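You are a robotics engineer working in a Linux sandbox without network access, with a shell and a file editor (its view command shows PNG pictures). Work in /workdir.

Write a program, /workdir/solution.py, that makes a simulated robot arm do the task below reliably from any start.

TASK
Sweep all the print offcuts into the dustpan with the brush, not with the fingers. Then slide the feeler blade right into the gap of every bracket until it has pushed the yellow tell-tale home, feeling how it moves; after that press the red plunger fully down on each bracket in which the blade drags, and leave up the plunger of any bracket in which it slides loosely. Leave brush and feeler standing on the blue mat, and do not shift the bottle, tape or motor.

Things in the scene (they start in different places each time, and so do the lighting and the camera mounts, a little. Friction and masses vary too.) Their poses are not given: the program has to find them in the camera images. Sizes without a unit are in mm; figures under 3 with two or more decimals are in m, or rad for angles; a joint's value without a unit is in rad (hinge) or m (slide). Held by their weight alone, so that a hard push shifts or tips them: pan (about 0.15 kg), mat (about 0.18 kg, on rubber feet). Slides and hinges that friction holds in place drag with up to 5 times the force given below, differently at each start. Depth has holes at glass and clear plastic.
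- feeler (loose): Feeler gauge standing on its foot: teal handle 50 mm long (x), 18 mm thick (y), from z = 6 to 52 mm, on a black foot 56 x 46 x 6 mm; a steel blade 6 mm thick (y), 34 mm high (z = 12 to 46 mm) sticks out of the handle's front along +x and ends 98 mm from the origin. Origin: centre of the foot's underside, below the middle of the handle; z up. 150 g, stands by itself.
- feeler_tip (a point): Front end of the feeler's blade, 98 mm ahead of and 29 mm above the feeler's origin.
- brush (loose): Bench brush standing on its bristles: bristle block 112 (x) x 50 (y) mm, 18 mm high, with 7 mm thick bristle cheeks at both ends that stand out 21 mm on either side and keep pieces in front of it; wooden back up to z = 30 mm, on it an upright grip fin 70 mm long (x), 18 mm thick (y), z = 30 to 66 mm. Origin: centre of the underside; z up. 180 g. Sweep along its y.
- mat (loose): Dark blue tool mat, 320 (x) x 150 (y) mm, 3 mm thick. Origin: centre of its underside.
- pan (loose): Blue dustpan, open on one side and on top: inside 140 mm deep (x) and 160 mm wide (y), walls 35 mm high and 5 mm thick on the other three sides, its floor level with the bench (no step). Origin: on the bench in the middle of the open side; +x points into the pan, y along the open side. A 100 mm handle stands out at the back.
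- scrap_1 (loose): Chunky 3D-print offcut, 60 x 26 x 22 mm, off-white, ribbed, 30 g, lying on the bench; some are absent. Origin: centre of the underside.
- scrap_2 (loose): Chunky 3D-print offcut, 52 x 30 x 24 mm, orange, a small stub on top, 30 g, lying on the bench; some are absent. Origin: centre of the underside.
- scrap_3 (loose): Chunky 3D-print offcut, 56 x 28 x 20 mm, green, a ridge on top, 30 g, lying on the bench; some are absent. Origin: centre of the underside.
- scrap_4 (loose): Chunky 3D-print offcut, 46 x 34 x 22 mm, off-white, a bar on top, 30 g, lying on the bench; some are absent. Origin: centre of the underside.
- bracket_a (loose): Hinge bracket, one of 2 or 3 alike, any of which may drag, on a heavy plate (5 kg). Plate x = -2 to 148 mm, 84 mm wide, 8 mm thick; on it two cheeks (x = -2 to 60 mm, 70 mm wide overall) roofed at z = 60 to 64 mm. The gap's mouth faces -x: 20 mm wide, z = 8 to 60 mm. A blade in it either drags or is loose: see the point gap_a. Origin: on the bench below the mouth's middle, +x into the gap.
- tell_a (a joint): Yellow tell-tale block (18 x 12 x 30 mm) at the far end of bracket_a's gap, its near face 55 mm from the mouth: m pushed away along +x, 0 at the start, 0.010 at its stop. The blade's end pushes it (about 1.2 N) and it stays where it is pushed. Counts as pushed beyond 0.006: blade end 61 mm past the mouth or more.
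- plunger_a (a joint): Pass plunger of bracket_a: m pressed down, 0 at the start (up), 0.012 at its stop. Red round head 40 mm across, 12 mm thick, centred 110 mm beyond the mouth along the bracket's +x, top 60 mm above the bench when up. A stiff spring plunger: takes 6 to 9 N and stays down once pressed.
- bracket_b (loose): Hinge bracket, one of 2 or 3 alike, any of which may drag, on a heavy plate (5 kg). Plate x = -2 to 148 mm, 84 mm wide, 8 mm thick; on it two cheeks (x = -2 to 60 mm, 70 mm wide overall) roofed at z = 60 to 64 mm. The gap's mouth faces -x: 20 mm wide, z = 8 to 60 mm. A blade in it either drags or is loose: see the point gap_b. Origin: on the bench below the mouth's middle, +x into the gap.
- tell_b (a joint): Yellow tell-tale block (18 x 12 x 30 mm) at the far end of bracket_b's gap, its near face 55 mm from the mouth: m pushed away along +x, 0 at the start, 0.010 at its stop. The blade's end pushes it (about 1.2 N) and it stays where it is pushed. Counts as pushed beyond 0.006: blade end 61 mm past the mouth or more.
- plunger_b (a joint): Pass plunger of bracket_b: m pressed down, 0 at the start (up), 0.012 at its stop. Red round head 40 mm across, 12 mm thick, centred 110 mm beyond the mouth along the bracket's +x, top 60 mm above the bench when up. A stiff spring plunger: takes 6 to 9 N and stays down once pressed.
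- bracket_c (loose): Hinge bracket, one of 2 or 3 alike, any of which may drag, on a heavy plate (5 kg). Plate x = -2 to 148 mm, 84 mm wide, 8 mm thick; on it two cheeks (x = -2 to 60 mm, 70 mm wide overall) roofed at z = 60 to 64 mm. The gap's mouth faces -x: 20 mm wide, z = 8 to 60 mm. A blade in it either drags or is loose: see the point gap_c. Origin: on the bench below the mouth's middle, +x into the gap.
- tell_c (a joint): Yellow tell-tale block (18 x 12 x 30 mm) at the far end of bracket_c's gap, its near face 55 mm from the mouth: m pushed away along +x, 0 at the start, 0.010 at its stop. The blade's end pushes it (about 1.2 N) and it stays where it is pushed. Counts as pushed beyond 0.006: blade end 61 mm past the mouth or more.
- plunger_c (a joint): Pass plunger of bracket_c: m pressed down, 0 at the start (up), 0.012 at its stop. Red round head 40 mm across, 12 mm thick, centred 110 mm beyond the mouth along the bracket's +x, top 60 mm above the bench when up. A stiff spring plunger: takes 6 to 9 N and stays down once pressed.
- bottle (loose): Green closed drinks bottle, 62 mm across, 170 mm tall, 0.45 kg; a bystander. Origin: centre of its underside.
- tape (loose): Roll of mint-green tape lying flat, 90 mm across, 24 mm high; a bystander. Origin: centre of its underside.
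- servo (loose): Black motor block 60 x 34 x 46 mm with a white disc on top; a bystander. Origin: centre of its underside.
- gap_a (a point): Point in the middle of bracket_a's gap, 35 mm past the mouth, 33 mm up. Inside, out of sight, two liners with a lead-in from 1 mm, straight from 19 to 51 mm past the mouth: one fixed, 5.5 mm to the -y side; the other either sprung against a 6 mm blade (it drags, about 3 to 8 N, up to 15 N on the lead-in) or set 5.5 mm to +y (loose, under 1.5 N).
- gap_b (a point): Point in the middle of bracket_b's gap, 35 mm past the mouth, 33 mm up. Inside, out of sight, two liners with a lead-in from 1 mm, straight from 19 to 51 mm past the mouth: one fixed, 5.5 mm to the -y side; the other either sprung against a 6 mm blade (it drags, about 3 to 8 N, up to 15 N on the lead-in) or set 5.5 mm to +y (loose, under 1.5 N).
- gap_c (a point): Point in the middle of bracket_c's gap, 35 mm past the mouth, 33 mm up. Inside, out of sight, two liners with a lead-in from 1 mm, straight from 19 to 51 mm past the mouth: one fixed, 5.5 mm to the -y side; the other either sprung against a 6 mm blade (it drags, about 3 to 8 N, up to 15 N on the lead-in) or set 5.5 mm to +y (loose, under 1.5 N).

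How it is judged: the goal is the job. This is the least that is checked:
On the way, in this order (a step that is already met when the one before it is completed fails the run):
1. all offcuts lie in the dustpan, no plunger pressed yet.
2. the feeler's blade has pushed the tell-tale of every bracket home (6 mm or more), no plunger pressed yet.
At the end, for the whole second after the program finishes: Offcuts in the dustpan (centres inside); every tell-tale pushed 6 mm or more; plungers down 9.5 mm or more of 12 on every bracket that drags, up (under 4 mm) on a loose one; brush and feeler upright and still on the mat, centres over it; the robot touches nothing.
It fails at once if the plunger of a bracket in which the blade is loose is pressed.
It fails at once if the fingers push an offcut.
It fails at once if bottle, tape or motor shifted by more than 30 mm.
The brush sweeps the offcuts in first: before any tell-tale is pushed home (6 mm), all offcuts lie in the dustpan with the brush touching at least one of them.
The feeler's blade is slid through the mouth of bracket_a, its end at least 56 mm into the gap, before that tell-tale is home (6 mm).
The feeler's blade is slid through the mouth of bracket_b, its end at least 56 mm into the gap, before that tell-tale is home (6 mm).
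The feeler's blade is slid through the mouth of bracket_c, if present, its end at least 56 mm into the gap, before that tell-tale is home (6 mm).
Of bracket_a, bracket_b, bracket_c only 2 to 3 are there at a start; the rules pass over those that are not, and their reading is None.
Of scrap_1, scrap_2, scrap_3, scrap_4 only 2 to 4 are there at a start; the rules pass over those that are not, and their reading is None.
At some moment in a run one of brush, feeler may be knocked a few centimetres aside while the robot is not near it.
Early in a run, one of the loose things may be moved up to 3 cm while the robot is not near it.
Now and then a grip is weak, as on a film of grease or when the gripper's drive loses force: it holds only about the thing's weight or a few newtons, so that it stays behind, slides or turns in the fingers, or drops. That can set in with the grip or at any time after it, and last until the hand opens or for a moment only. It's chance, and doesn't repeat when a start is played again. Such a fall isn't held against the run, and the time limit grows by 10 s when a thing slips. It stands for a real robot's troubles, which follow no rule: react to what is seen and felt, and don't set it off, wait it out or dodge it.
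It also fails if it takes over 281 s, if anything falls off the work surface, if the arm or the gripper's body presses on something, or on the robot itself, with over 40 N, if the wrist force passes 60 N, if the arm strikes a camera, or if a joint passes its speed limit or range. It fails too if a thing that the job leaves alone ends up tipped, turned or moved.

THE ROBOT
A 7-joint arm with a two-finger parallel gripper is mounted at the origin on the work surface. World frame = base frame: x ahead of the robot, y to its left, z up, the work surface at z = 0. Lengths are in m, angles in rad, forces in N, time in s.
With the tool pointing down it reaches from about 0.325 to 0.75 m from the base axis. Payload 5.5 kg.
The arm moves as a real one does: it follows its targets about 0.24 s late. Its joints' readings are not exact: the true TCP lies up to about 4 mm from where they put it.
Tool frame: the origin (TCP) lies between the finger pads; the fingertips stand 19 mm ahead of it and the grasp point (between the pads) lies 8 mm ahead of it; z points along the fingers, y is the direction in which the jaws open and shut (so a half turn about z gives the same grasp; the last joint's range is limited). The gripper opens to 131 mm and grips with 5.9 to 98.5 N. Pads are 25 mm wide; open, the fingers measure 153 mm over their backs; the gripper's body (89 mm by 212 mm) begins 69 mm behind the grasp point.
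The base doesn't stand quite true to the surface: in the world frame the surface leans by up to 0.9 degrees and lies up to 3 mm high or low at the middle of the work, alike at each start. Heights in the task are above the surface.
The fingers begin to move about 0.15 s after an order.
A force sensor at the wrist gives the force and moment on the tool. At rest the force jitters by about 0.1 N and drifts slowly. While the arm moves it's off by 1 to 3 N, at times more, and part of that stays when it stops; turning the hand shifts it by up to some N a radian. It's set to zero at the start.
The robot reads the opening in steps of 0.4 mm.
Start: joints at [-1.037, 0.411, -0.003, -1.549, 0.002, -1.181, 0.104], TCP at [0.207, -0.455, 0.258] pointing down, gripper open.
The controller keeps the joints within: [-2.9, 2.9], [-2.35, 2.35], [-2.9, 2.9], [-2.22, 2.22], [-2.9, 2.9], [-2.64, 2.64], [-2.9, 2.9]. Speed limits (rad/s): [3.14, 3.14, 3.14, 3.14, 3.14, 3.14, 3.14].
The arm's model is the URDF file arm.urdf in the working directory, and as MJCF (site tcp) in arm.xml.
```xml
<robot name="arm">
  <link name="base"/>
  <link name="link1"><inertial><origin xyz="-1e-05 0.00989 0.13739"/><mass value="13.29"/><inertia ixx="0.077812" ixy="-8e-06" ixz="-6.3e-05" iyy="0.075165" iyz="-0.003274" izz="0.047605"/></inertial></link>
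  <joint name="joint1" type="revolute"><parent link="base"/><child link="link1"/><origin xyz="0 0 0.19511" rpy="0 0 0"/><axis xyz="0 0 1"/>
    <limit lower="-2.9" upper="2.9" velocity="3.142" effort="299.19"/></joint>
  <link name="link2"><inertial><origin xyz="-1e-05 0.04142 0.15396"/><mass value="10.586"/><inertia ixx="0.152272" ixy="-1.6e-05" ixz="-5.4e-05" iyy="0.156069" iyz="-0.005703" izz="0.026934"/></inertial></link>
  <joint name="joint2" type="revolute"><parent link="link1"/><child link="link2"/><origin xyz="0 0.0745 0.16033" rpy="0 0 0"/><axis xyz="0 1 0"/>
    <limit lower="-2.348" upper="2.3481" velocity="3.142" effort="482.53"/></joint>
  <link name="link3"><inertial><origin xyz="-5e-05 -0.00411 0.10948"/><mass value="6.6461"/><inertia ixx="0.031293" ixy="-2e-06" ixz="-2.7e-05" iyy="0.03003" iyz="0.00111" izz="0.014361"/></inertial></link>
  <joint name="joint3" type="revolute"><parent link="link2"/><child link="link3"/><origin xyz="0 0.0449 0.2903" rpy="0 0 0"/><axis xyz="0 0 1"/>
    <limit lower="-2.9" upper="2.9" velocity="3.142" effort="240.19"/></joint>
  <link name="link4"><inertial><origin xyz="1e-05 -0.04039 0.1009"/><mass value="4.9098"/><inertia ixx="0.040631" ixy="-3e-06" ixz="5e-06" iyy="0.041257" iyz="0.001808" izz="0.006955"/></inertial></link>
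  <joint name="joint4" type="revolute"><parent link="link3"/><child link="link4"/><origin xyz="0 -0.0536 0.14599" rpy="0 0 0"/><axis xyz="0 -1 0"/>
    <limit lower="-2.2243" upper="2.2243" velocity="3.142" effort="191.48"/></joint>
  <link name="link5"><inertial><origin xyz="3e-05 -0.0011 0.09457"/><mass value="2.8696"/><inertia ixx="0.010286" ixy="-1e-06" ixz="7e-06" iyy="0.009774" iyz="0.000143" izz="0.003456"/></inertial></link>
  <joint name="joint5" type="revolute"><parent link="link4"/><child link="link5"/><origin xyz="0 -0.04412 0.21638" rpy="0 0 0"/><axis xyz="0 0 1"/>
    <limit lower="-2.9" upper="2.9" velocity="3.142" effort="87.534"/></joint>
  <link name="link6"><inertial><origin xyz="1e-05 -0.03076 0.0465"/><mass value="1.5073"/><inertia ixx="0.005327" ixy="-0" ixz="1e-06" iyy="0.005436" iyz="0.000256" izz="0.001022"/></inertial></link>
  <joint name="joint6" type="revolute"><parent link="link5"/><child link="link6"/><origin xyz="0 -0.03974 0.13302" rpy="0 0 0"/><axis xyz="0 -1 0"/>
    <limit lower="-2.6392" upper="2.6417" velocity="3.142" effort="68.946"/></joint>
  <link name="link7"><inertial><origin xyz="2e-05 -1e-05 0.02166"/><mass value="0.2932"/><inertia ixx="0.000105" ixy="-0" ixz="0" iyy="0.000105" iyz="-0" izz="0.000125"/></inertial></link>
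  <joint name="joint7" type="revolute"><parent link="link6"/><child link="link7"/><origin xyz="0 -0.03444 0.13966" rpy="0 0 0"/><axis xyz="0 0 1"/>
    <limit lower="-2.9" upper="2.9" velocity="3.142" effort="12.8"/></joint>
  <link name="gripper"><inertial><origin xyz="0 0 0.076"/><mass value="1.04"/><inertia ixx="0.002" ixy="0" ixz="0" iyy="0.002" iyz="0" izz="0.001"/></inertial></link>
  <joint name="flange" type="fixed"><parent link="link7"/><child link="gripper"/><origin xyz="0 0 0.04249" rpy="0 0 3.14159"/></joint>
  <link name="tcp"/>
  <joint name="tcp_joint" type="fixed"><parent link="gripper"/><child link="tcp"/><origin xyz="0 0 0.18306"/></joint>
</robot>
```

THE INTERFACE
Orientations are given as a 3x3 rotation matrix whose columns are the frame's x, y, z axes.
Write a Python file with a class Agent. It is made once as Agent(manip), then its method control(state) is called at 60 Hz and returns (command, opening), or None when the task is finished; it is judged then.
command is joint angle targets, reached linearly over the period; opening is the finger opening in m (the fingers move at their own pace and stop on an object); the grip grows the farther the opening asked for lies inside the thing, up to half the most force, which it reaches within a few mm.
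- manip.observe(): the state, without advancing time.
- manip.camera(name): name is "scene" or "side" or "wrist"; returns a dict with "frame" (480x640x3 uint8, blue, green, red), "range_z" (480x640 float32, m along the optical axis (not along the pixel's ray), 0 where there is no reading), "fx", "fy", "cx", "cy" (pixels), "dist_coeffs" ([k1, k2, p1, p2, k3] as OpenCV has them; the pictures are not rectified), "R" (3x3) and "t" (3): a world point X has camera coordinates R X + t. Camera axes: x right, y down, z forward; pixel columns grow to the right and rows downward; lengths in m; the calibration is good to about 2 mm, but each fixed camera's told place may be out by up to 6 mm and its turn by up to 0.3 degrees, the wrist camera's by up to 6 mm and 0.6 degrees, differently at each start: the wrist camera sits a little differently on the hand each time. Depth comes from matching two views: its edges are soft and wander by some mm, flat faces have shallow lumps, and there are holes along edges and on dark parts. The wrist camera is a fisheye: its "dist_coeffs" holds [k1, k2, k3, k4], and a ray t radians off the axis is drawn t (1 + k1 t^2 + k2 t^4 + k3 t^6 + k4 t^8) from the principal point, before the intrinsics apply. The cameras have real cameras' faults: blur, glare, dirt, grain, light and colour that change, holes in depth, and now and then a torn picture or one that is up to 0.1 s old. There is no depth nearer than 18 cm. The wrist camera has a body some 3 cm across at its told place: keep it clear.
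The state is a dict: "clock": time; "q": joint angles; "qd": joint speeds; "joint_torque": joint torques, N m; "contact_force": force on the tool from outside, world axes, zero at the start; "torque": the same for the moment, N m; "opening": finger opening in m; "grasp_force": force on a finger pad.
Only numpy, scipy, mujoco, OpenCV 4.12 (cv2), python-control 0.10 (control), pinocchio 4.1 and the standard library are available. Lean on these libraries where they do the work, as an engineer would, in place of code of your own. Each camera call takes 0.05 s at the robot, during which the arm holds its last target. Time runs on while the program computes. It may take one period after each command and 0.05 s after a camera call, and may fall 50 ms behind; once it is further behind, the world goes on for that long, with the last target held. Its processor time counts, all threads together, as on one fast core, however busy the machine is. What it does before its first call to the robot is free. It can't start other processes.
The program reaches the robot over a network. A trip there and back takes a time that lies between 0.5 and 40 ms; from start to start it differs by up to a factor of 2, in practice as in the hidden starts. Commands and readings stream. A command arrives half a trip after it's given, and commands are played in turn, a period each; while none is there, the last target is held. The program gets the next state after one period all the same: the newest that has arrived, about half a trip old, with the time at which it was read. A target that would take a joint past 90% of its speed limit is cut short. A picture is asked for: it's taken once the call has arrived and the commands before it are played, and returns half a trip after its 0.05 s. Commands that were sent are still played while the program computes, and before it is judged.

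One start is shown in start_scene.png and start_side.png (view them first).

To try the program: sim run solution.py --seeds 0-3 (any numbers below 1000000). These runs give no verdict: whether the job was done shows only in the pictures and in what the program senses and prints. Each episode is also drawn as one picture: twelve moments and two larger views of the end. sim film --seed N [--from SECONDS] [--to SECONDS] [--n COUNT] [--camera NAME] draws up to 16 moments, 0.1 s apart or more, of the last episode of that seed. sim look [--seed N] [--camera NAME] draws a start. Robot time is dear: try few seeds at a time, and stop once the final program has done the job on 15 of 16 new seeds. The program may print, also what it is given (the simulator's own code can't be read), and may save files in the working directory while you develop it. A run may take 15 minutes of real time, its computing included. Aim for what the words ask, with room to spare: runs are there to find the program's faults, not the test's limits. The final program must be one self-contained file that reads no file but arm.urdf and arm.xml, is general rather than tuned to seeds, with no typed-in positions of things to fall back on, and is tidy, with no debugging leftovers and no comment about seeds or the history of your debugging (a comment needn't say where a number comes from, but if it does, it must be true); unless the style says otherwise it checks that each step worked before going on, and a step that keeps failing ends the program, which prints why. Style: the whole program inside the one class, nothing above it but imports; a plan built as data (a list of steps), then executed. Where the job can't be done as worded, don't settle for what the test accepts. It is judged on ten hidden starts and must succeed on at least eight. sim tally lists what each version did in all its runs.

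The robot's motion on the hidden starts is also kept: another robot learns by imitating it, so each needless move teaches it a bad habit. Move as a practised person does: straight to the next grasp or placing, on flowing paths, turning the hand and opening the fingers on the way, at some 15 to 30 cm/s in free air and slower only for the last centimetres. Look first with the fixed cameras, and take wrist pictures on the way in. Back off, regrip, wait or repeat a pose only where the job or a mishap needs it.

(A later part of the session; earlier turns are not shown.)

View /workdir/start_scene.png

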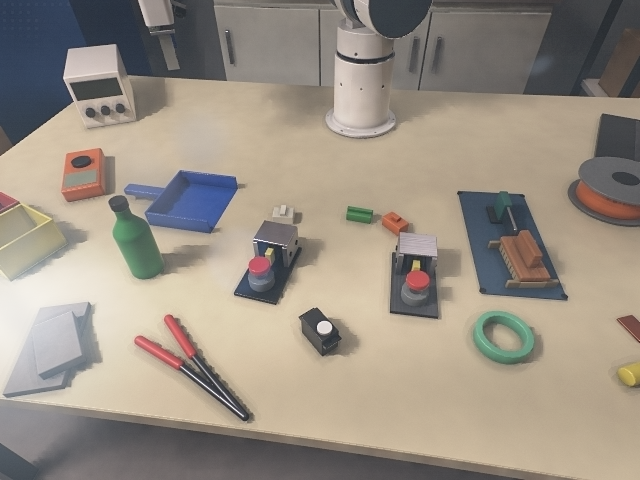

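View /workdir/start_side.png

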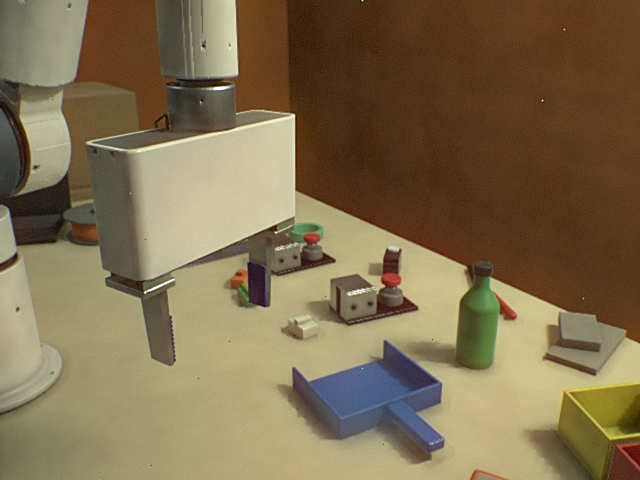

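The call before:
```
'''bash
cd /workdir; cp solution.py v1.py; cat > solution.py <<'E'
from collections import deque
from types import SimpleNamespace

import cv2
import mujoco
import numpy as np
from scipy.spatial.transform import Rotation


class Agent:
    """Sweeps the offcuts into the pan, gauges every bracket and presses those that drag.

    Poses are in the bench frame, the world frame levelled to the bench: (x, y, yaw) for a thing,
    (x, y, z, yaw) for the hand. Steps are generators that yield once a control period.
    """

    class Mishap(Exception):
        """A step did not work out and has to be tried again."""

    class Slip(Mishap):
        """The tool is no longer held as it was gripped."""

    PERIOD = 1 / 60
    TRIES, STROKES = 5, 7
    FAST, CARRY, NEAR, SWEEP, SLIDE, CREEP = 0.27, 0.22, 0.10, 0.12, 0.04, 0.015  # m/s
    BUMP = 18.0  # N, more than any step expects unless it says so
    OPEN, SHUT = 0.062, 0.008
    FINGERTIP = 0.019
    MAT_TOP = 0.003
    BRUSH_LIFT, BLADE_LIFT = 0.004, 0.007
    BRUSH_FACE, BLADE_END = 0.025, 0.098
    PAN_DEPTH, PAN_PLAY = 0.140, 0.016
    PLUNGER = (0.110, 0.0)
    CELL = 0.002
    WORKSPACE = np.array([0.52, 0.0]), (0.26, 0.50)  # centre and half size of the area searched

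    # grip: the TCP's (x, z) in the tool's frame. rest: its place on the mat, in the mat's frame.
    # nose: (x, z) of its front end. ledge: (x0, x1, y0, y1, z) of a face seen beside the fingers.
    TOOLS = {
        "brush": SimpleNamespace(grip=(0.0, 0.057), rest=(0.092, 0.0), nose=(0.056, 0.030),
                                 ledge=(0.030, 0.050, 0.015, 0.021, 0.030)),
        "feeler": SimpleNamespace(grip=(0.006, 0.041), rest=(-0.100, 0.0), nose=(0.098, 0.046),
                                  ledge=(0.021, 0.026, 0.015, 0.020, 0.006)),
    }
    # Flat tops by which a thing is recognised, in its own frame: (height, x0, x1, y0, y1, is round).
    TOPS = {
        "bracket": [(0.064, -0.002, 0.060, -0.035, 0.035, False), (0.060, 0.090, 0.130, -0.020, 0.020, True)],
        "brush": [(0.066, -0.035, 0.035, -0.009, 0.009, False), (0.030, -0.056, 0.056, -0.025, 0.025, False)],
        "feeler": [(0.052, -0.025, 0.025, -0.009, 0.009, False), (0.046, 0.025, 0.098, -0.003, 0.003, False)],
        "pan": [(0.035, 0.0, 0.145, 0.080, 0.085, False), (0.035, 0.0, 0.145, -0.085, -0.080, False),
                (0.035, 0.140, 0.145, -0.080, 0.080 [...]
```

                raise self.Mishap(f"the {tool} had to be put back on the mat")
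        for index, pose in enumerate(self.brackets):
            spots = self.to_bench(pose, np.mgrid[-0.008:0.009:0.002, -0.008:0.009:0.002].reshape(2, -1).T + self.PLUNGER)
            if self.drags[index] and np.median(np.nan_to_num(self.probe(view, spots, 0.054)[0])) > 0.055:
                yield from self.press(index)
                raise self.Mishap(f"plunger {index + 1} had come up again")

    def recover(self, mishap):
        """Gets clear after a bump, and lets go of a tool that is badly held."""
        self.force_limit, self.needs_grip = 55.0, False
        self.absorb_trim()
        push = self.force(3)
        if np.linalg.norm(push) > 10:
            yield from self.glide([self.target + np.r_[0.008 * push / np.linalg.norm(push), 0]], self.NEAR)
            yield from self.until(lambda: np.linalg.norm(self.force(3)) < 10)
        if self.held and isinstance(mishap, self.Slip):
            yield from self.set_down(self.held.z + self.base_under(self.target))

    # ---------------------------------------------------------------------------- stroke planning
    # Strokes are planned in the pan's frame: x into the pan, headings from that direction.

    def brush_fits(self, path, offcuts):
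        """Whether the brush can land at the first of some pan-frame poses and pass through the rest."""
        pan = self.things["pan"]
        poses = np.vstack([np.linspace(a, b, int(np.linalg.norm((b - a)[:2]) / 0.012) + 2)
                           for a, b in zip(path, path[1:])])
        poses = np.c_[self.to_bench(pan, poses[:, :2]), poses[:, 2] + pan[2] + np.pi / 2]
        if self.clearance("brush", poses[0], self.to_bench(pan, offcuts)) < 0.005:
            return False
        radii = np.hypot(poses[:, 0], poses[:, 1])
        tall = self.clutter[self.clutter[:, 2] > 0.09, :2]
        body = (0.0, -0.09, 0.09, -0.106, 0.106, False)
        fixed = self.obstacles("brush", clutter=True)
        return (radii.min() > 0.33 and radii.max() < 0.74
                and all(self.clearance("brush", pose, fixed) > 0.004
                        and self.gap_to(body, self.to_local(pose, tall)).min(initial=1) > 0.02 for pose in poses))

    def depth_allowed(self, inside, side, load):
        """How far in the brush may go without pressing a load of offcuts against the pan's back."""
        ahead = inside[(inside[:, 1] > side + load[0] - 0.002) & (inside[:, 1] < side + load[1] + 0.002)]
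        filled = len(np.unique(np.round(ahead[:, 0] / 0.004))) * 0.004
        return min(0.008, self.PAN_DEPTH - filled - load[2]) - self.BRUSH_FACE

    def plan_stroke(self, strays, inside):
        """The straight stroke into the pan that holds the most strays best between the cheeks."""
        everything = np.vstack(strays + [inside])
        options = []
        for side in np.linspace(-self.PAN_PLAY, self.PAN_PLAY, 5):
            gate = np.array([-0.065, side, 0.0])
            for heading in np.linspace(-0.7, 0.7, 57):
                line = np.r_[gate[:2], heading]
                caught = []
                for cells in strays:
                    local = self.to_local(line, cells)
                    is_near = cells[:, 0].max() > -0.035
                    if is_near and (abs(heading) > 0.2 or abs(cells[:, 1]).max() > 0.082):
                        continue
                    if abs(local[:, 1].mean()) < (0.057 if is_near else 0.045):
                        caught.append(local)
                if not caught:
                    continue
                cells = np.vstack(caught)
                is_short = cells[:, 0].min() > 0.02
                if is_short and abs(heading) > 1e-6:
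                    continue
                length = min(np.ptp(cells[:, 0]), 0.03 * len(caught) + 0.015)
                end = self.depth_allowed(inside, side, (cells[:, 1].min(), cells[:, 1].max(), length))
                if is_short and end + self.BRUSH_FACE < gate[0] + cells[:, 0].min() + 0.008:
                    continue
                cost = (abs(cells[:, 1]).max() + 0.3 * abs(side + 0.09 * heading * (len(caught) > 2))
                        + 0.02 * abs(heading) - 0.1 * len(caught) - end)
                options.append((cost, line, cells[:, 0].min(), end))
        for _, line, rear, end in sorted(options, key=lambda option: option[0])[:60]:
            for run_up in (0.03, 0.012):
                back = rear - self.BRUSH_FACE - run_up
                path = [np.r_[self.to_bench(line, [back, 0]), line[2]], np.array([end, line[1], 0.0])]
                if back < 0:
                    path.insert(1, np.r_[line[:2], line[2] / 4])
                if self.brush_fits(path, everything):
                    return SimpleNamespace(path=path, run_up=run_up, enters=True)
        return None

    def plan_nudge(self, strays, inside):
        """A short push that brings an awkward stray in front of a free part of the pan's mouth."""
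        cells = max(strays, key=len)
        everything, middle = np.vstack(strays + [inside]), cells.mean(0)
        walls = self.to_local(self.things["pan"], self.obstacles("brush"))[::2]
        walls = walls[np.linalg.norm(walls - middle, axis=1) < 0.2]

        def trouble(x, y):
            blocked = 0.008 - self.BRUSH_FACE - self.depth_allowed(inside, y, (-0.025, 0.025, 0.045))
            beside = max(abs(y) - 0.035, 0)
            return beside + blocked + 3 * max(x + 0.045, 0) * (beside > 0.01) + 0.1 * abs(x + 0.05)

        options = []
        for heading in np.radians(np.arange(-180, 180, 15)):
            along = self.turn(heading)[:, 0]
            rear = ((cells - middle) @ along).min()
            for length in np.arange(0.01, 0.16, 0.01):
                moved = cells[::8] + length * along
                if np.linalg.norm(moved[:, None] - walls, axis=2).min(initial=1) < 0.002:
                    break
                cost = trouble(*(middle + length * along)) + 0.1 * length + 0.004 * abs(np.sin(heading))
                options += [(cost + 0.1 * abs(offset), heading, offset, rear, length)
                            for offset in (0, -0.02, 0.02, -0.035, 0.035, -0.046, 0.046)]
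        for cost, heading, offset, rear, length in sorted(options)[:600]:
            if cost > trouble(*middle):
                break
            line, touch = np.r_[middle, heading], rear - self.BRUSH_FACE
            for run_up in (0.012, 0.03):
                path = [np.r_[self.to_bench(line, [x, offset]), heading] for x in (touch - run_up, touch + length)]
                if self.brush_fits(path, everything):
                    return SimpleNamespace(path=path, run_up=0.0, enters=False)
        return None

    def aim_heap(self, view, gate, end):
        """Shifts the end of a stroke so that the heap before the brush passes between the pan's walls."""
        brush = self.to_local(self.things["pan"], self.tool_pose(self.hand)[:2])
        strays, _ = self.find_offcuts([view])
        heap = [cells for cells in strays if cells[:, 0].mean() > brush[0] + self.BRUSH_FACE]
        if not heap:
            return [gate, end]
        heap = np.vstack(heap) - brush
        side = np.clip(-np.mean(np.percentile(heap[:, 1], [1, 99])), -self.PAN_PLAY, self.PAN_PLAY)
        depth = np.clip(self.PAN_DEPTH + 0.005 - np.percentile(heap[:, 0], 99), end[0] - 0.025, end[0])
        return [np.array([gate[0], side, gate[2]]), np.array([depth, side, 0.0])]

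    def free_spot(self, tool):
        """The pose on the mat nearest to a tool's resting place that is clear of other things."""
        mat, rest = self.things["mat"], np.array(self.TOOLS[tool].rest)
        others = self.obstacles(tool, clutter=True)
        spots = np.mgrid[-0.13:0.135:0.01, -0.05:0.055:0.01].reshape(2, -1).T
        spots = np.vstack([rest, spots[np.argsort(np.linalg.norm(spots - rest, axis=1))]])
        others = others[np.linalg.norm(others - mat[:2], axis=1) < 0.27]
        for margin in (0.014, 0.006):
            for spot in spots:
                pose = np.r_[self.to_bench(mat, spot), mat[2]]
                if self.clearance(tool, pose, others) > margin:
                    return pose
        raise self.Mishap(f"there is no room for the {tool} on the mat")

    # ---------------------------------------------------------------------------------- motion

    def tcp(self, joints):
        self.data.qpos[:] = joints
        mujoco.mj_kinematics(self.model, self.data)
        return self.data.site_xpos[0].copy(), self.data.site_xmat[0].reshape(3, 3).copy()

    def measure_hand(self):
        place, axes = self.tcp(self.state["q"])
        ahead = self.bench.T @ axes[:, 0]
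        return np.r_[self.bench.T @ place - [0, 0, self.floor], np.arctan2(ahead[1], ahead[0])]

    def solve(self, pose):
        """Joint angles for a hand pose, with the arm's spare third joint kept still."""
        axes = self.bench @ Rotation.from_euler("xz", [np.pi, pose[3]]).as_matrix()
        free, jacobian = [0, 1, 3, 4, 5, 6], np.zeros((6, 7))
        joints = self.joints.copy()
        for _ in range(2):
            place, now = self.tcp(joints)
            mujoco.mj_comPos(self.model, self.data)
            mujoco.mj_jacSite(self.model, self.data, jacobian[:3], jacobian[3:], 0)
            error = np.r_[self.bench @ pose[:3] - place, Rotation.from_matrix(axes @ now.T).as_rotvec()]
            J = jacobian[:, free]
            joints[free] += J.T @ np.linalg.solve(J @ J.T + 1e-5 * np.eye(6), error)
        joints = self.joints + np.clip(joints - self.joints, -2 * self.PERIOD, 2 * self.PERIOD)
        self.joints = np.clip(joints, *(self.model.jnt_range * 0.99).T)
        return self.joints

    def force(self, count):
        return np.mean(list(self.forces)[-count:], axis=0) - self.tare

    def tick(self):
        """Lets one period pass, watching for bumps and for a failing grip."""
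        yield
        if self.held and self.state["opening"] < 0.013:
            tool, self.opening = self.held.name, self.OPEN
            self.things[tool], self.held = self.tool_pose(self.hand), None
            self.restart(self.at_height(self.command, max(self.command[2], self.hand[2])))
            raise self.Slip(f"the {tool} slipped out of the fingers")
        if np.linalg.norm(self.force(2)) > self.force_limit:
            self.restart(self.hand)
            raise (self.Slip if self.held and self.base_height() < 0.035 else self.Mishap)("the hand met resistance")
        if self.held and self.needs_grip and self.state["grasp_force"] < 25 and self.base_height() < 0.038:
            raise self.Slip(f"the grip on the {self.held.name} went weak")

    def glide(self, poses, speed, radius=0.02, watch=None):
        """Runs the target through hand poses, rounding the corners. True if watch() cut it short."""
        scale = np.array([1, 1, 1, 0.2])
        knots = np.vstack([self.target, *poses]) * scale
        path, blend = [knots[0]], np.linspace(0, 1, 12)[:, None]
        for before, corner, after in zip(knots, knots[1:], knots[2:]):
            enter, leave = ((end - corner) * min(0.5, radius / (np.linalg.norm(end - corner) + 1e-9))
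                            for end in (before, after))
            path.extend(corner + (1 - blend) ** 2 * enter + blend ** 2 * leave)
        path = np.array(path + [knots[-1]])
        along = np.r_[0, np.cumsum(np.linalg.norm(np.diff(path, axis=0), axis=1))]
        for s in np.linspace(0, along[-1], int(np.ceil(along[-1] / speed / self.PERIOD)) + 1)[1:]:
            self.target = np.array([np.interp(s, along, column) for column in path.T]) / scale
            yield from self.tick()
            if watch and watch():
                return True
        return False

    def until(self, condition, seconds=1.0):
        for _ in range(round(seconds / self.PERIOD)):
            if condition():
                return
            yield from self.tick()

    def restart(self, pose, trim=(0, 0, 0, 0)):
        """Drops the motion still under way and holds a pose."""
        self.target, self.trim = np.array(pose), np.array(trim, float)
        for smoother in self.smoothers:
            smoother.extend([self.target + [0, 0, self.floor, 0]] * smoother.maxlen)

    def absorb_trim(self):
        for smoother in self.smoothers:
            smoother.extend([pose + self.trim for pose in smoother])
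        self.target, self.trim = self.target + self.trim, np.zeros(4)

    # -------------------------------------------------------------------------------- geometry

    @staticmethod
    def turn(yaw):
        return np.array([[np.cos(yaw), -np.sin(yaw)], [np.sin(yaw), np.cos(yaw)]])

    def to_bench(self, pose, points):
        return np.asarray(points) @ self.turn(pose[-1]).T + pose[:2]

    def to_local(self, pose, points):
        return (np.asarray(points) - pose[:2]) @ self.turn(pose[-1])

    @staticmethod
    def at_height(hand, z):
        return np.array([hand[0], hand[1], z, hand[3]])

    def base_under(self, pose):
        """Height of the ground at a pose: the mat's top or the bench."""
        return self.MAT_TOP * (abs(self.to_local(self.things["mat"], pose[:2])) < (0.165, 0.085)).all()

    def grip_pose(self, tool):
        pose, (x, z) = self.things[tool], self.TOOLS[tool].grip
        return np.r_[self.to_bench(pose, [x, 0]), z + self.base_under(pose), pose[2]]

    def hand_for(self, pose, lift):
        """The hand pose that puts the held tool at a pose with its underside at a height."""
        return np.r_[self.to_bench(np.asarray(pose), [self.held.x, 0]), self.held.z + lift, pose[2]]

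    def tool_pose(self, hand):
        return np.r_[self.to_bench(hand, [-self.held.x, 0]), hand[3]]

    def base_height(self):
        """How low the held tool's underside is, or is about to be."""
        return min(self.hand[2], self.target[2]) - self.held.z

    def blade_depth(self, bracket):
        return self.to_local(bracket, self.to_bench(self.tool_pose(self.hand), [self.BLADE_END, 0]))[0]

    @staticmethod
    def gap_to(top, local):
        """Signed distance of points in a thing's frame from the outline of one of its tops."""
        _, x0, x1, y0, y1, is_round = top
        dx, dy = abs(local[..., 0] - (x0 + x1) / 2), abs(local[..., 1] - (y0 + y1) / 2)
        if is_round:
            return np.hypot(dx, dy) - (x1 - x0) / 2
        return np.maximum(dx - (x1 - x0) / 2, dy - (y1 - y0) / 2)

    def clearance(self, kind, pose, points):
        local = self.to_local(pose, points)
        return min(self.gap_to(top, local).min(initial=1.0) for top in self.TOPS[kind] + self.PARTS[kind])

    def outline(self, tops, step):
        """Rows of (x, y, height, outward x, outward y) along the edges of some tops."""
        rows = []
        for z, x0, x1, y0, y1, is_round in tops:
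            middle, half = np.array([x0 + x1, y0 + y1]) / 2, np.array([x1 - x0, y1 - y0]) / 2
            for angle in np.arange(0, 2 * np.pi - 1e-6, step / half[0] if is_round else np.pi / 2):
                normal, tangent = self.turn(angle).T
                out, span = (half[0], 0) if is_round else (abs(normal) @ half, abs(tangent) @ half - 0.001)
                spots = middle + out * normal + np.linspace(-span, span, int(2 * span / step) + 1)[:, None] * tangent
                rows.append(np.c_[spots, np.tile([z, *normal], (len(spots), 1))])
        return np.vstack(rows)

    def solids(self):
        """(kind, pose) of everything known that stands up from the bench."""
        poses = {kind: pose for kind, pose in self.things.items() if kind != "mat"}
        if self.held:
            poses[self.held.name] = self.tool_pose(self.hand)
        return list(poses.items()) + [("bracket", pose) for pose in self.brackets]

    def obstacles(self, *ignored, clutter=False):
        """Points on the outlines of the known things, and on the bystanders if asked."""
        points = [self.to_bench(pose, self.rims[kind]) for kind, pose in self.solids() if kind not in ignored]
        return np.vstack(points + [self.clutter[:, :2]] * clutter)

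    # ------------------------------------------------------------------------------ perception

    def lens(self, name, shot):
        """Pinhole matrix, rectifying maps and pixel rays of a camera."""
        if name not in self.lenses:
            told = np.array([[shot["fx"], 0, shot["cx"]], [0, shot["fy"], shot["cy"]], [0, 0, 1]])
            K, size, build = told.copy(), (640, 480), cv2.initUndistortRectifyMap
            if name == "wrist":
                K[:2, 2] += (100, 50)
                size, build = (840, 430), cv2.fisheye.initUndistortRectifyMap
            maps = build(told, np.asarray(shot["dist_coeffs"], float), np.eye(3), K, size, cv2.CV_32FC1)
            u, v = np.meshgrid(np.arange(size[0]), np.arange(size[1]))
            rays = np.dstack([u, v, np.ones_like(u)]) @ np.linalg.inv(K).T
            self.lenses[name] = K, maps, rays.astype(np.float32)
        return self.lenses[name]

    def calibrate_wrist(self, shot):
        """Finds where the wrist camera really sits, from the front corners of the two dark pads."""
        K, maps, _ = self.lens("wrist", shot)
        grey = cv2.remap(shot["frame"], *maps, cv2.INTER_LINEAR)[..., 1:].mean(2, dtype=np.float32)
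        grey = cv2.GaussianBlur(grey, (0, 0), 0.8)
        place, axes = self.tcp(self.state["q"])
        pads = np.array([[0.011, side * self.state["opening"] / 2, 0.018] for side in (-1, 1)])
        told = (pads @ axes.T + place) @ shot["R"].T + shot["t"]
        pixels = []
        for i, j, _ in np.round(told @ K.T / told[:, 2:]).astype(int):
            inward = 1 if i < K[0, 2] else -1
            patch = grey[j - 30:j + 36, i - 30:i + 31][:, ::inward]
            dark = patch < (np.percentile(patch, 5) + np.median(patch[:, -8:])) / 2
            rows, columns = np.nonzero(cv2.morphologyEx(dark.astype(np.uint8), cv2.MORPH_OPEN, np.ones((3, 3))))
            if not len(rows):
                raise self.Mishap("the wrist camera does not show the pads")
            corner = np.argmax(columns - rows)
            row, column = rows[corner], columns[corner]
            face = columns[(rows >= row + 2) & (rows < row + 14)].max(initial=column)
            top = rows[(columns < column) & (columns >= column - 3)].min(initial=row) - 0.5
            pixels.append([i + inward * (face - 30), j + top - 30, 1])
        seen = pixels @ np.linalg.inv(K).T
        seen *= self.state["opening"] / np.linalg.norm(seen[0] - seen[1])
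        error = told.mean(0) - seen.mean(0)
        if abs(error).max() > 0.011:
            error = np.zeros(3)
        self.mount = SimpleNamespace(error=error, tcp=shot["R"] @ place + shot["t"] - error, ahead=shot["R"] @ axes[:, 0])

    def look(self, name):
        return self.view(name, self.manip.camera(name))

    def view(self, name, shot):
        """A rectified picture with every pixel's height, levelled on the bench that it shows."""
        K, maps, rays = self.lens(name, shot)
        depth = cv2.remap(cv2.medianBlur(shot["range_z"], 3), *maps, cv2.INTER_NEAREST, borderValue=-1)
        R = self.bench.T @ shot["R"].T
        pivot = eye = -R @ shot["t"] + (R @ self.mount.error if name == "wrist" else self.shifts[name])
        if name == "wrist":
            pivot = eye + R @ self.mount.tcp
        points = (rays[::8, ::8] * depth[::8, ::8, None])[depth[::8, ::8] > 0] @ R.T + eye
        points = points[(abs(points[:, 2]) < 0.035) & (np.hypot(points[:, 0], points[:, 1]) < 0.85)]
        if self.things.get("mat") is not None:
            points = points[(abs(self.to_local(self.things["mat"], points[:, :2])) > (0.175, 0.09)).any(1)]
        if len(points) < 100:
            raise self.Mishap(f"the {name} camera does not show the bench")
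        rows = np.c_[points[:, :2], np.ones(len(points))]
        miss = points[:, 2] - np.median(points[:, 2])
        for band in (0.008, 0.004, 0.002, 0.0015):
            flat = abs(miss) < band
            plane = np.linalg.lstsq(rows[flat], points[flat, 2], rcond=None)[0]
            miss = points[:, 2] - rows @ plane
        level = Rotation.from_rotvec([-plane[1], plane[0], 0]).as_matrix()
        floor = plane @ [pivot[0], pivot[1], 1]
        R, eye = level @ R, level @ (eye - pivot) + pivot - [0, 0, floor]
        height = (rays @ R[2].astype(np.float32)) * depth + np.float32(eye[2])
        height[depth == 0] = np.nan
        height[depth < 0] = np.inf  # outside the picture counts as hidden
        view = SimpleNamespace(name=name, K=K, R=R, eye=eye, depth=depth, height=height, frame=shot["frame"],
                               floor=floor, slope=plane[:2])
        if name == "wrist":
            ahead = R @ self.mount.ahead
            view.hand = np.r_[pivot - [0, 0, floor], np.arctan2(ahead[1], ahead[0])]
        return view

    @staticmethod
    def section(view, image, z, corner, cell, size):
        """Top-down map of what a camera sees through the cells of a level grid at height z."""
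        grid = np.array([[cell, 0, corner[0]], [0, cell, corner[1]], [0, 0, z]])
        grid[:, 2] -= view.eye
        return cv2.warpPerspective(image, view.K @ view.R.T @ grid, size, borderValue=np.inf,
                                   flags=cv2.INTER_NEAREST | cv2.WARP_INVERSE_MAP)

    @staticmethod
    def probe(view, spots, z):
        """The heights seen through some spots at height z, and whether these are too near for depth."""
        points = np.concatenate([spots, np.broadcast_to(z, spots.shape[:-1])[..., None]], axis=-1)
        seen = np.atleast_3d((points - view.eye) @ view.R @ view.K.T).reshape(-1, spots.shape[-2], 3)
        pixels = (seen[..., :2] / seen[..., 2:]).astype(np.float32)
        heights = cv2.remap(view.height, pixels, None, cv2.INTER_NEAREST, borderValue=np.inf)
        return heights.reshape(spots.shape[:-1]), seen[..., 2].reshape(spots.shape[:-1]) < 0.185

    def mat_colour(self, view):
        """Positive where a pixel is bluer and darker than the bench."""
        frame = cv2.remap(cv2.blur(view.frame, (3, 3)), *self.lenses[view.name][1], cv2.INTER_LINEAR)
        colour = cv2.log(frame.astype(np.float32) + 8)
        tint = colour[..., 0] - 1.3 * colour[..., 2]
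        return np.clip((tint - np.median(tint[::4, ::4][abs(view.height[::4, ::4]) < 0.002])) / 0.16 - 1, -1, 1)

    def stencils(self, kind, yaw, cell):
        """For each level of a thing, weights that are positive on its tops and negative around them."""
        key = kind, round(yaw, 3)
        if key not in self.stencil_store:
            tops = self.TOPS[kind]
            half = int((np.linalg.norm(self.outline(tops, 0.01)[:, :2], axis=1).max() + 0.016) / cell)
            axis = np.arange(-half, half + 1) * cell
            local = np.dstack(np.meshgrid(axis, axis)) @ self.turn(yaw)
            gaps, levels = np.array([self.gap_to(top, local) for top in tops]), np.array([top[0] for top in tops])
            weights = {}
            for z in set(levels):
                own = gaps[levels == z].min(0)
                on = (own < cell / 2) & (gaps[levels > z].min(0, initial=1) > 0)
                off = (own < 0.016) & (gaps[levels > z - 0.012].min(0) > 0.005)
                weights[z] = ((on / on.sum() - off / off.sum()) / 2 / len(set(levels))).astype(np.float32)
            self.stencil_store[key] = half, weights
        return self.stencil_store[key]

    def match(self, view, kind, centre, span, yaws, base=0.0, least=0.5):
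        """Poses, best first, at which a thing's tops agree with a view by at least a score (1 at most)."""
        cell = 0.004
        half, levels = self.stencils(kind, yaws[0], cell)
        steps = (np.broadcast_to(span, 2) / cell).astype(int)
        grid = centre - (steps + half) * cell, cell, tuple(2 * (steps + half) + 1)
        slack = 0.006 if view.name == "wrist" else 0.012
        signs = {}
        for z in levels:
            rise = self.section(view, view.height, z + base, *grid) - z - base
            if kind == "mat":
                signs[z] = np.where(rise < 0.008, self.section(view, self.mat_colour(view), z, *grid), np.float32(0))
            else:
                signs[z] = (abs(rise) < slack).astype(np.float32) - (rise < -slack)
        scores = np.array([sum(cv2.matchTemplate(signs[z], weights, cv2.TM_CCORR)
                               for z, weights in self.stencils(kind, yaw, cell)[1].items()) for yaw in yaws])
        found = []
        while len(found) < 3 and scores.max() > least:
            peak = np.array(np.unravel_index(scores.argmax(), scores.shape))
            low = np.maximum(peak - (2, 3, 3), 0)
            near = scores[tuple(map(slice, low, peak + (3, 4, 4)))]
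            weight = np.maximum(near - 0.88 * near.max(), 0).ravel()
            k, j, i = low + np.indices(near.shape).reshape(3, -1) @ weight / weight.sum()
            found.append(np.r_[centre + (np.array([i, j]) - steps) * cell, np.interp(k, range(len(yaws)), yaws)])
            scores[:, max(peak[1] - 18, 0):peak[1] + 19, max(peak[2] - 18, 0):peak[2] + 19] = -1
        return found

    def fit_edges(self, view, edges, pose, base=0.0, reach=0.005):
        """Fits outline rows to the height steps in a wrist view: the pose, and which rows agree with it."""
        spots, levels, normals = edges[:, :2], edges[:, 2] + base, edges[:, 3:]
        pitch, drop = 0.0004, 0.004
        offsets = np.arange(-reach, reach + 1e-6, pitch)
        lever = spots[:, 0] * normals[:, 1] - spots[:, 1] * normals[:, 0]
        pose = np.array(pose)
        for _ in range(3):
            spot, normal = self.to_bench(pose, spots), normals @ self.turn(pose[2]).T
            facing = ((view.eye[:2] - spot) * normal).sum(1) > 0.005
            height, too_near = self.probe(view, spot[:, None] + offsets[:, None] * normal[:, None],
                                          (levels - drop * facing)[:, None])
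            solid = np.where(np.isnan(height), np.where(too_near, 1.0, 0.5), height > (levels - drop)[:, None])
            usable = (solid.max(1) == 1) & (solid[:, -3:].max(1) == 0) & ~np.isinf(height).any(1)
            last = len(offsets) - np.argmax(solid[:, ::-1] == 1, axis=1)
            edge = (last + (solid * (np.arange(len(offsets)) >= last[:, None])).sum(1) - 0.5) * pitch - reach
            # The fourth unknown is by how much the depth picture fattens high edges.
            rows, weight = np.c_[normal, lever, levels > 0.02], usable * 1.0
            for _ in range(4):
                step = np.linalg.solve((rows.T * weight) @ rows + np.diag([0.1, 0.1, 2e-4, 0.5]), (rows.T * weight) @ edge)
                miss = edge - rows @ step
                weight = usable / (1 + (miss / 0.001) ** 2)
            pose += step[:3]
        return pose, usable & (abs(miss) < 0.002)

    def locate(self, view, kind, guess, least=0.5):
        """A thing's pose within some centimetres of a guess, or None."""
        base = self.base_under(guess) if kind in self.TOOLS else 0.0
        step = 0.05 if kind in ("pan", "mat") else 0.1
        yaws = (round(guess[2] / step) + np.arange(-5, 6)) * step
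        found = self.match(view, kind, guess[:2], 0.06, yaws, base, least)
        if not found or view.name != "wrist":
            return found[0] if found else None
        return self.fit_edges(view, self.outline(self.TOPS[kind], 0.0015), found[0], base)[0]

    def search(self, tool):
        """Looks for a lost tool all over the bench."""
        limit = np.pi / 2 if tool == "brush" else 2.4
        for name in ("scene", "side"):
            found = self.match(self.look(name), tool, *self.WORKSPACE, np.arange(-limit, limit, 0.12), 0.002, 0.56)
            if found:
                self.things[tool] = found[0]
                return
        raise self.Mishap(f"the {tool} is not to be seen standing upright")

    def refresh(self, view, but=None):
        """Takes over from the scene camera the poses of things that have been moved."""
        def updated(kind, pose, least):
            seen = self.locate(view, kind, pose, least)
            tolerance = 0.005 if kind == "pan" else 0.012
            return pose if seen is None or np.linalg.norm((seen - pose) * [1, 1, 0.08]) < tolerance else seen

        for kind, least in (("pan", 0.45), ("mat", 0.4), ("brush", 0.56), ("feeler", 0.56)):
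            if kind != but:
                self.things[kind] = updated(kind, self.things[kind], least)
        self.brackets = [updated("bracket", pose, 0.58) for pose in self.brackets]

    def find_mouth(self, view, guess):
        """A bracket's exact pose from just before its mouth: the plate's front and the block's flanks."""
        front = [(-0.002, y, 0.008, -1, 0) for y in np.arange(-0.039, 0.04, 0.0015)]
        flanks = [[(x, 0.035 * side, 0.064, 0, side) for x in np.arange(0.001, 0.03, 0.0015)]
                  + [(-0.002, 0.035 * side, z, -0.6, 0.8 * side) for z in np.arange(0.04, 0.063, 0.002)]
                  for side in (-1, 1)]
        edges = np.array(front + flanks[0] + flanks[1])
        pose, _ = self.fit_edges(view, edges, guess, reach=0.013)
        pose, agrees = self.fit_edges(view, edges, pose, reach=0.004)
        counts = [part.sum() for part in np.split(agrees, [len(front), len(front) + len(flanks[0])])]
        if counts[0] < 12 or min(counts[1:]) < 4:
            seen = self.locate(self.look("scene"), "bracket", guess)
            guess[:] = guess if seen is None else seen
            raise self.Mishap("the bracket's mouth is not where it was expected")
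        return pose

    def play_in_hand(self, view):
        """How far the held tool's nose has slid forward and its ledge has sunk; NaN where not seen."""
        tool, pose, base = self.TOOLS[self.held.name], self.tool_pose(view.hand), view.hand[2] - self.held.z
        (nose, top), (x0, x1, y0, y1, ledge) = tool.nose, tool.ledge
        slides = np.arange(-0.025, 0.025, 0.0005)
        lanes = np.dstack(np.meshgrid(nose + slides, [-0.001, 0, 0.001]))
        is_past = (self.probe(view, self.to_bench(pose, lanes), base + top)[0] < base + top - 0.017).sum(0) > 1
        slide = slides[is_past.argmax()] - 0.001 if is_past.any() else np.nan
        across = np.linspace(y0, y1, 6)
        patch = np.dstack(np.meshgrid(np.linspace(x0, x1, 8), np.r_[across, -across]))
        heights = self.probe(view, self.to_bench(pose, patch), base + ledge)[0]
        heights = heights[np.isfinite(heights)]
        return slide, base + ledge - np.median(heights) if len(heights) > 12 else np.nan

    def sits_true(self, view):
        return not (np.abs(self.play_in_hand(view)) > 0.003).any()

    def check_hold(self, view):
        if not self.sits_true(view):
            raise self.Slip(f"the {self.held.name} has shifted in the fingers")

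    def lane(self):
        """Corner and size in cells of the strip from the pan to the mat in which offcuts may lie."""
        pan, mat = self.things["pan"], self.things["mat"]
        corner = pan[:2] - (0.17, 0.16)
        return corner, (int(0.33 / self.CELL), int((mat[1] - 0.07 - corner[1]) / self.CELL))

    def find_clutter(self, view):
        """Points (x, y, z) on the bystanders, that is on whatever stands up and is not known."""
        steady = cv2.morphologyEx(view.depth, cv2.MORPH_GRADIENT, np.ones((3, 3))) < 0.012
        keep = (steady & (view.height > 0.015) & (view.height < 0.19))[::3, ::3]
        points = (self.lenses[view.name][2][::3, ::3][keep] * view.depth[::3, ::3][keep, None]) @ view.R.T + view.eye
        corner, size = self.lane()
        in_lane = ((points[:, :2] > corner) & (points[:, :2] < corner + np.multiply(size, self.CELL))).all(1)
        keep = (abs(points[:, :2] - self.WORKSPACE[0]) < self.WORKSPACE[1]).all(1) & ~(in_lane & (points[:, 2] < 0.07))
        keep &= (abs(self.to_local(self.things["mat"], points[:, :2])) > (0.16, 0.085)).any(1)
        for kind, pose in self.solids():
            for top in self.TOPS[kind] + self.PARTS[kind]:
                keep &= self.gap_to(top, self.to_local(pose, points[:, :2])) > 0.02
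        return points[keep]

    def find_offcuts(self, views):
        """Cells that offcuts cover, in the pan's frame: a list of the strays', and those in the pan."""
        corner, size = self.lane()
        z, solid, free = 0.016, np.zeros(size[::-1], bool), np.zeros(size[::-1], bool)
        for view in views:
            hidden = np.zeros(size[::-1], np.uint8)
            for kind, pose in self.solids():
                for top, x0, x1, y0, y1, _ in self.TOPS[kind] + self.PARTS[kind]:
                    box = self.to_bench(pose, [[x, y] for x in (x0 - 0.005, x1 + 0.005) for y in (y0 - 0.005, y1 + 0.005)])
                    shadow = view.eye[:2] + (box - view.eye[:2]) * (view.eye[2] - z) / (view.eye[2] - max(top + 0.005, z))
                    hull = cv2.convexHull(np.round((np.vstack([box, shadow]) - corner) / self.CELL).astype(np.int32))
                    cv2.fillConvexPoly(hidden, hull, 1)
            height = self.section(view, view.height, z, corner, self.CELL, size)
            solid |= (height > 0.012) & (height < 0.036) & (hidden == 0)
            free |= height < (0.012 if view.name == "wrist" else 0.008)
        covered = cv2.morphologyEx((solid & ~free).astype(np.uint8), cv2.MORPH_OPEN, np.ones((4, 4)), anchor=(2, 2))
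        local = self.to_local(self.things["pan"], corner + np.dstack(np.indices(size[::-1])[::-1]) * self.CELL)
        in_pan = (local[..., 0] > -0.004) & (abs(local[..., 1]) < 0.082)
        count, labels, stats, _ = cv2.connectedComponentsWithStats(covered * ~in_pan)
        strays = [local[labels == i] for i in range(1, count) if stats[i, cv2.CC_STAT_AREA] * self.CELL ** 2 > 0.0003]
        return strays, local[(covered > 0) & in_pan]
E
python3 - <<'E'
t=open('solution.py').read()
t=t.replace("""        self.bench, self.floor = np.eye(3), 0.0
""","""        self.rims = {kind: self.outline(self.TOPS[kind] + parts, 0.005)[:, :2] for kind, parts in self.PARTS.items()}
        self.bench, self.floor = np.eye(3), 0.0
""",1).replace("np.ones((4, 4)), anchor=(2, 2))","np.ones((5, 5)))")
open('solution.py','w').write(t)
E
cat > t3.py <<'E'
from solution import *
from util import *
import time
def boot(d):
    class M:
        def camera(_,n): return d[n][0]
    A=Agent(M());A.state=d['st'];A.hand=A.measure_hand();A.joints=A.state['q']
    for _ in A.survey():pass
    return A
def draw(A,strays,inside,stroke=None):
    im=np.full((300,560,3),255,np.uint8)
    def pts(P,c):
        for p in P: cv2.circle(im,(int((p[1]+.55)*540),int((p[0]-.27)*540)),0,c,-1)
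    pts(A.obstacles(),(0,0,0));pts(A.clutter,(0,0,255));pan=A.things['pan']
    pts(A.to_bench(A.things['mat'],A.outline(A.TOPS['mat'],.003)[:,:2]),(255,0,0))
    for s in strays:pts(A.to_bench(pan,s),(0,160,0))
    pts(A.to_bench(pan,inside),(200,0,200))
    if stroke:
        for p in stroke.path:pts(A.to_bench(np.r_[A.to_bench(pan,p[:2]),p[2]+pan[2]+np.pi/2],A.rims['brush']),(0,140,255))
    return im
if __name__=='__main__':
  o=[]
  for s in range(16):
    d=pickle.load(open(f'd/s{s}.pkl','rb'));t=time.process_time();A=boot(d);t1=time.process_time()
    st,ins=A.find_offcuts([A.view('scene',d['scene'][1]),A.view('side',d['side'][1])]);t2=time.process_time();k=A.plan_stroke(st,ins);t3=time.process_time();A.refresh(A.view('scene',d['scene'][1]));t4=time.process_time()
    print(s,np.diff([t,t1,t2,t3,t4]).round(2),(A.shifts['scene']*1e3).round(1),(A.shifts['side']*1e3).round(1),A.things['mat'].round(3),[len(x)*4 for x in st],len(ins))
    o.append(draw(A,st,ins,k))
  sheet(o,3,'m.png')
E
OMP_NUM_THREADS=1 python3 t3.py
```

View /workdir/m.png

```text
   0.0 s  found 2 brackets
0 [0.69 0.04 0.04 0.12] [-6.  -1.9  0. ] [6.1 6.7 0. ] [ 0.494  0.327 -0.063] [1360, 1552, 1224, 1476] 0
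   0.0 s  found 3 brackets
1 [0.59 0.04 0.04 0.21] [-5.2  1.2  0. ] [ 5.5 11.7  0. ] [0.506 0.325 0.047] [1776, 1604, 1100] 0
   0.0 s  found 3 brackets
2 [0.79 0.06 0.05 0.26] [-1.7 -7.3  0. ] [7.3 4.5 0. ] [ 0.487  0.327 -0.049] [1620, 1336, 800] 0
   0.0 s  found 3 brackets
3 [0.76 0.04 0.04 0.24] [-9.1 -4.6  0. ] [7.5 3.8 0. ] [0.478 0.324 0.007] [1628, 1792, 1336] 0
   0.0 s  found 3 brackets
4 [0.74 0.05 0.06 0.22] [-2.8 -1.9  0. ] [ 8.6 16.8  0. ] [ 0.504  0.333 -0.049] [960, 1532, 1796, 1732] 0
   0.0 s  found 2 brackets
5 [0.7  0.05 0.06 0.19] [-11.6  -3.5   0. ] [13.8  7.   0. ] [ 0.498  0.333 -0.029] [1372, 1448, 1280, 1336] 0
   0.0 s  found 3 brackets
6 [0.57 0.05 0.06 0.16] [-13.9  -4.3   0. ] [4.3 5.4 0. ] [ 0.494  0.325 -0.019] [1748, 1992, 1644, 1544] 0
   0.0 s  found 3 brackets
7 [0.53 0.04 0.05 0.13] [-3.5 -8.9  0. ] [10.1  3.5  0. ] [ 0.497  0.337 -0.042] [1652, 1564, 1664, 1488] 0
   0.0 s  found 3 brackets
8 [0.57 0.03 0.03 0.17] [-12.5  -8.6   0. ] [ 8.7 11.6  0. ] [0.488 0.333 0.033] [1924, 1324] 0
   0.0 s  found 3 brackets
9 [0.65 0.04 0.03 0.16] [ -8.9 -10.6   0. ] [7.3 4.2 0. ] [0.498 0.32  0.03 ] [636, 1592, 1496] 0
   0.0 s  found 3 brackets
10 [0.54 0.03 0.03 0.15] [ -5.4 -10.1   0. ] [9.7 1.2 0. ] [ 0.509  0.325 -0.043] [1584, 1856] 0
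   0.0 s  found 3 brackets
11 [0.67 0.05 0.04 0.21] [-2.3 -1.7  0. ] [9.6 9.8 0. ] [ 0.483  0.329 -0.049] [1564, 1400] 0
   0.0 s  found 2 brackets
12 [0.69 0.04 0.05 0.19] [-2.3 -7.8  0. ] [10.4  1.3  0. ] [ 0.488  0.338 -0.039] [1792, 2280, 1272, 1804] 0
   0.0 s  found 2 brackets
13 [0.71 0.05 0.07 0.21] [-3.8 -7.2  0. ] [6.5 7.1 0. ] [ 0.503  0.335 -0.034] [1784, 1944, 1280, 1652] 0
   0.0 s  found 3 brackets
14 [0.53 0.03 0.04 0.16] [-6.4 -5.9  0. ] [8.4 2.9 0. ] [0.499 0.326 0.043] [2328, 1520, 1396] 0
   0.0 s  found 2 brackets
15 [0.69 0.04 0.06 0.19] [-0.2 -2.6  0. ] [5.3 2.3 0. ] [ 0.501  0.338 -0.051] [1808, 1992, 1748, 1884] 0
```

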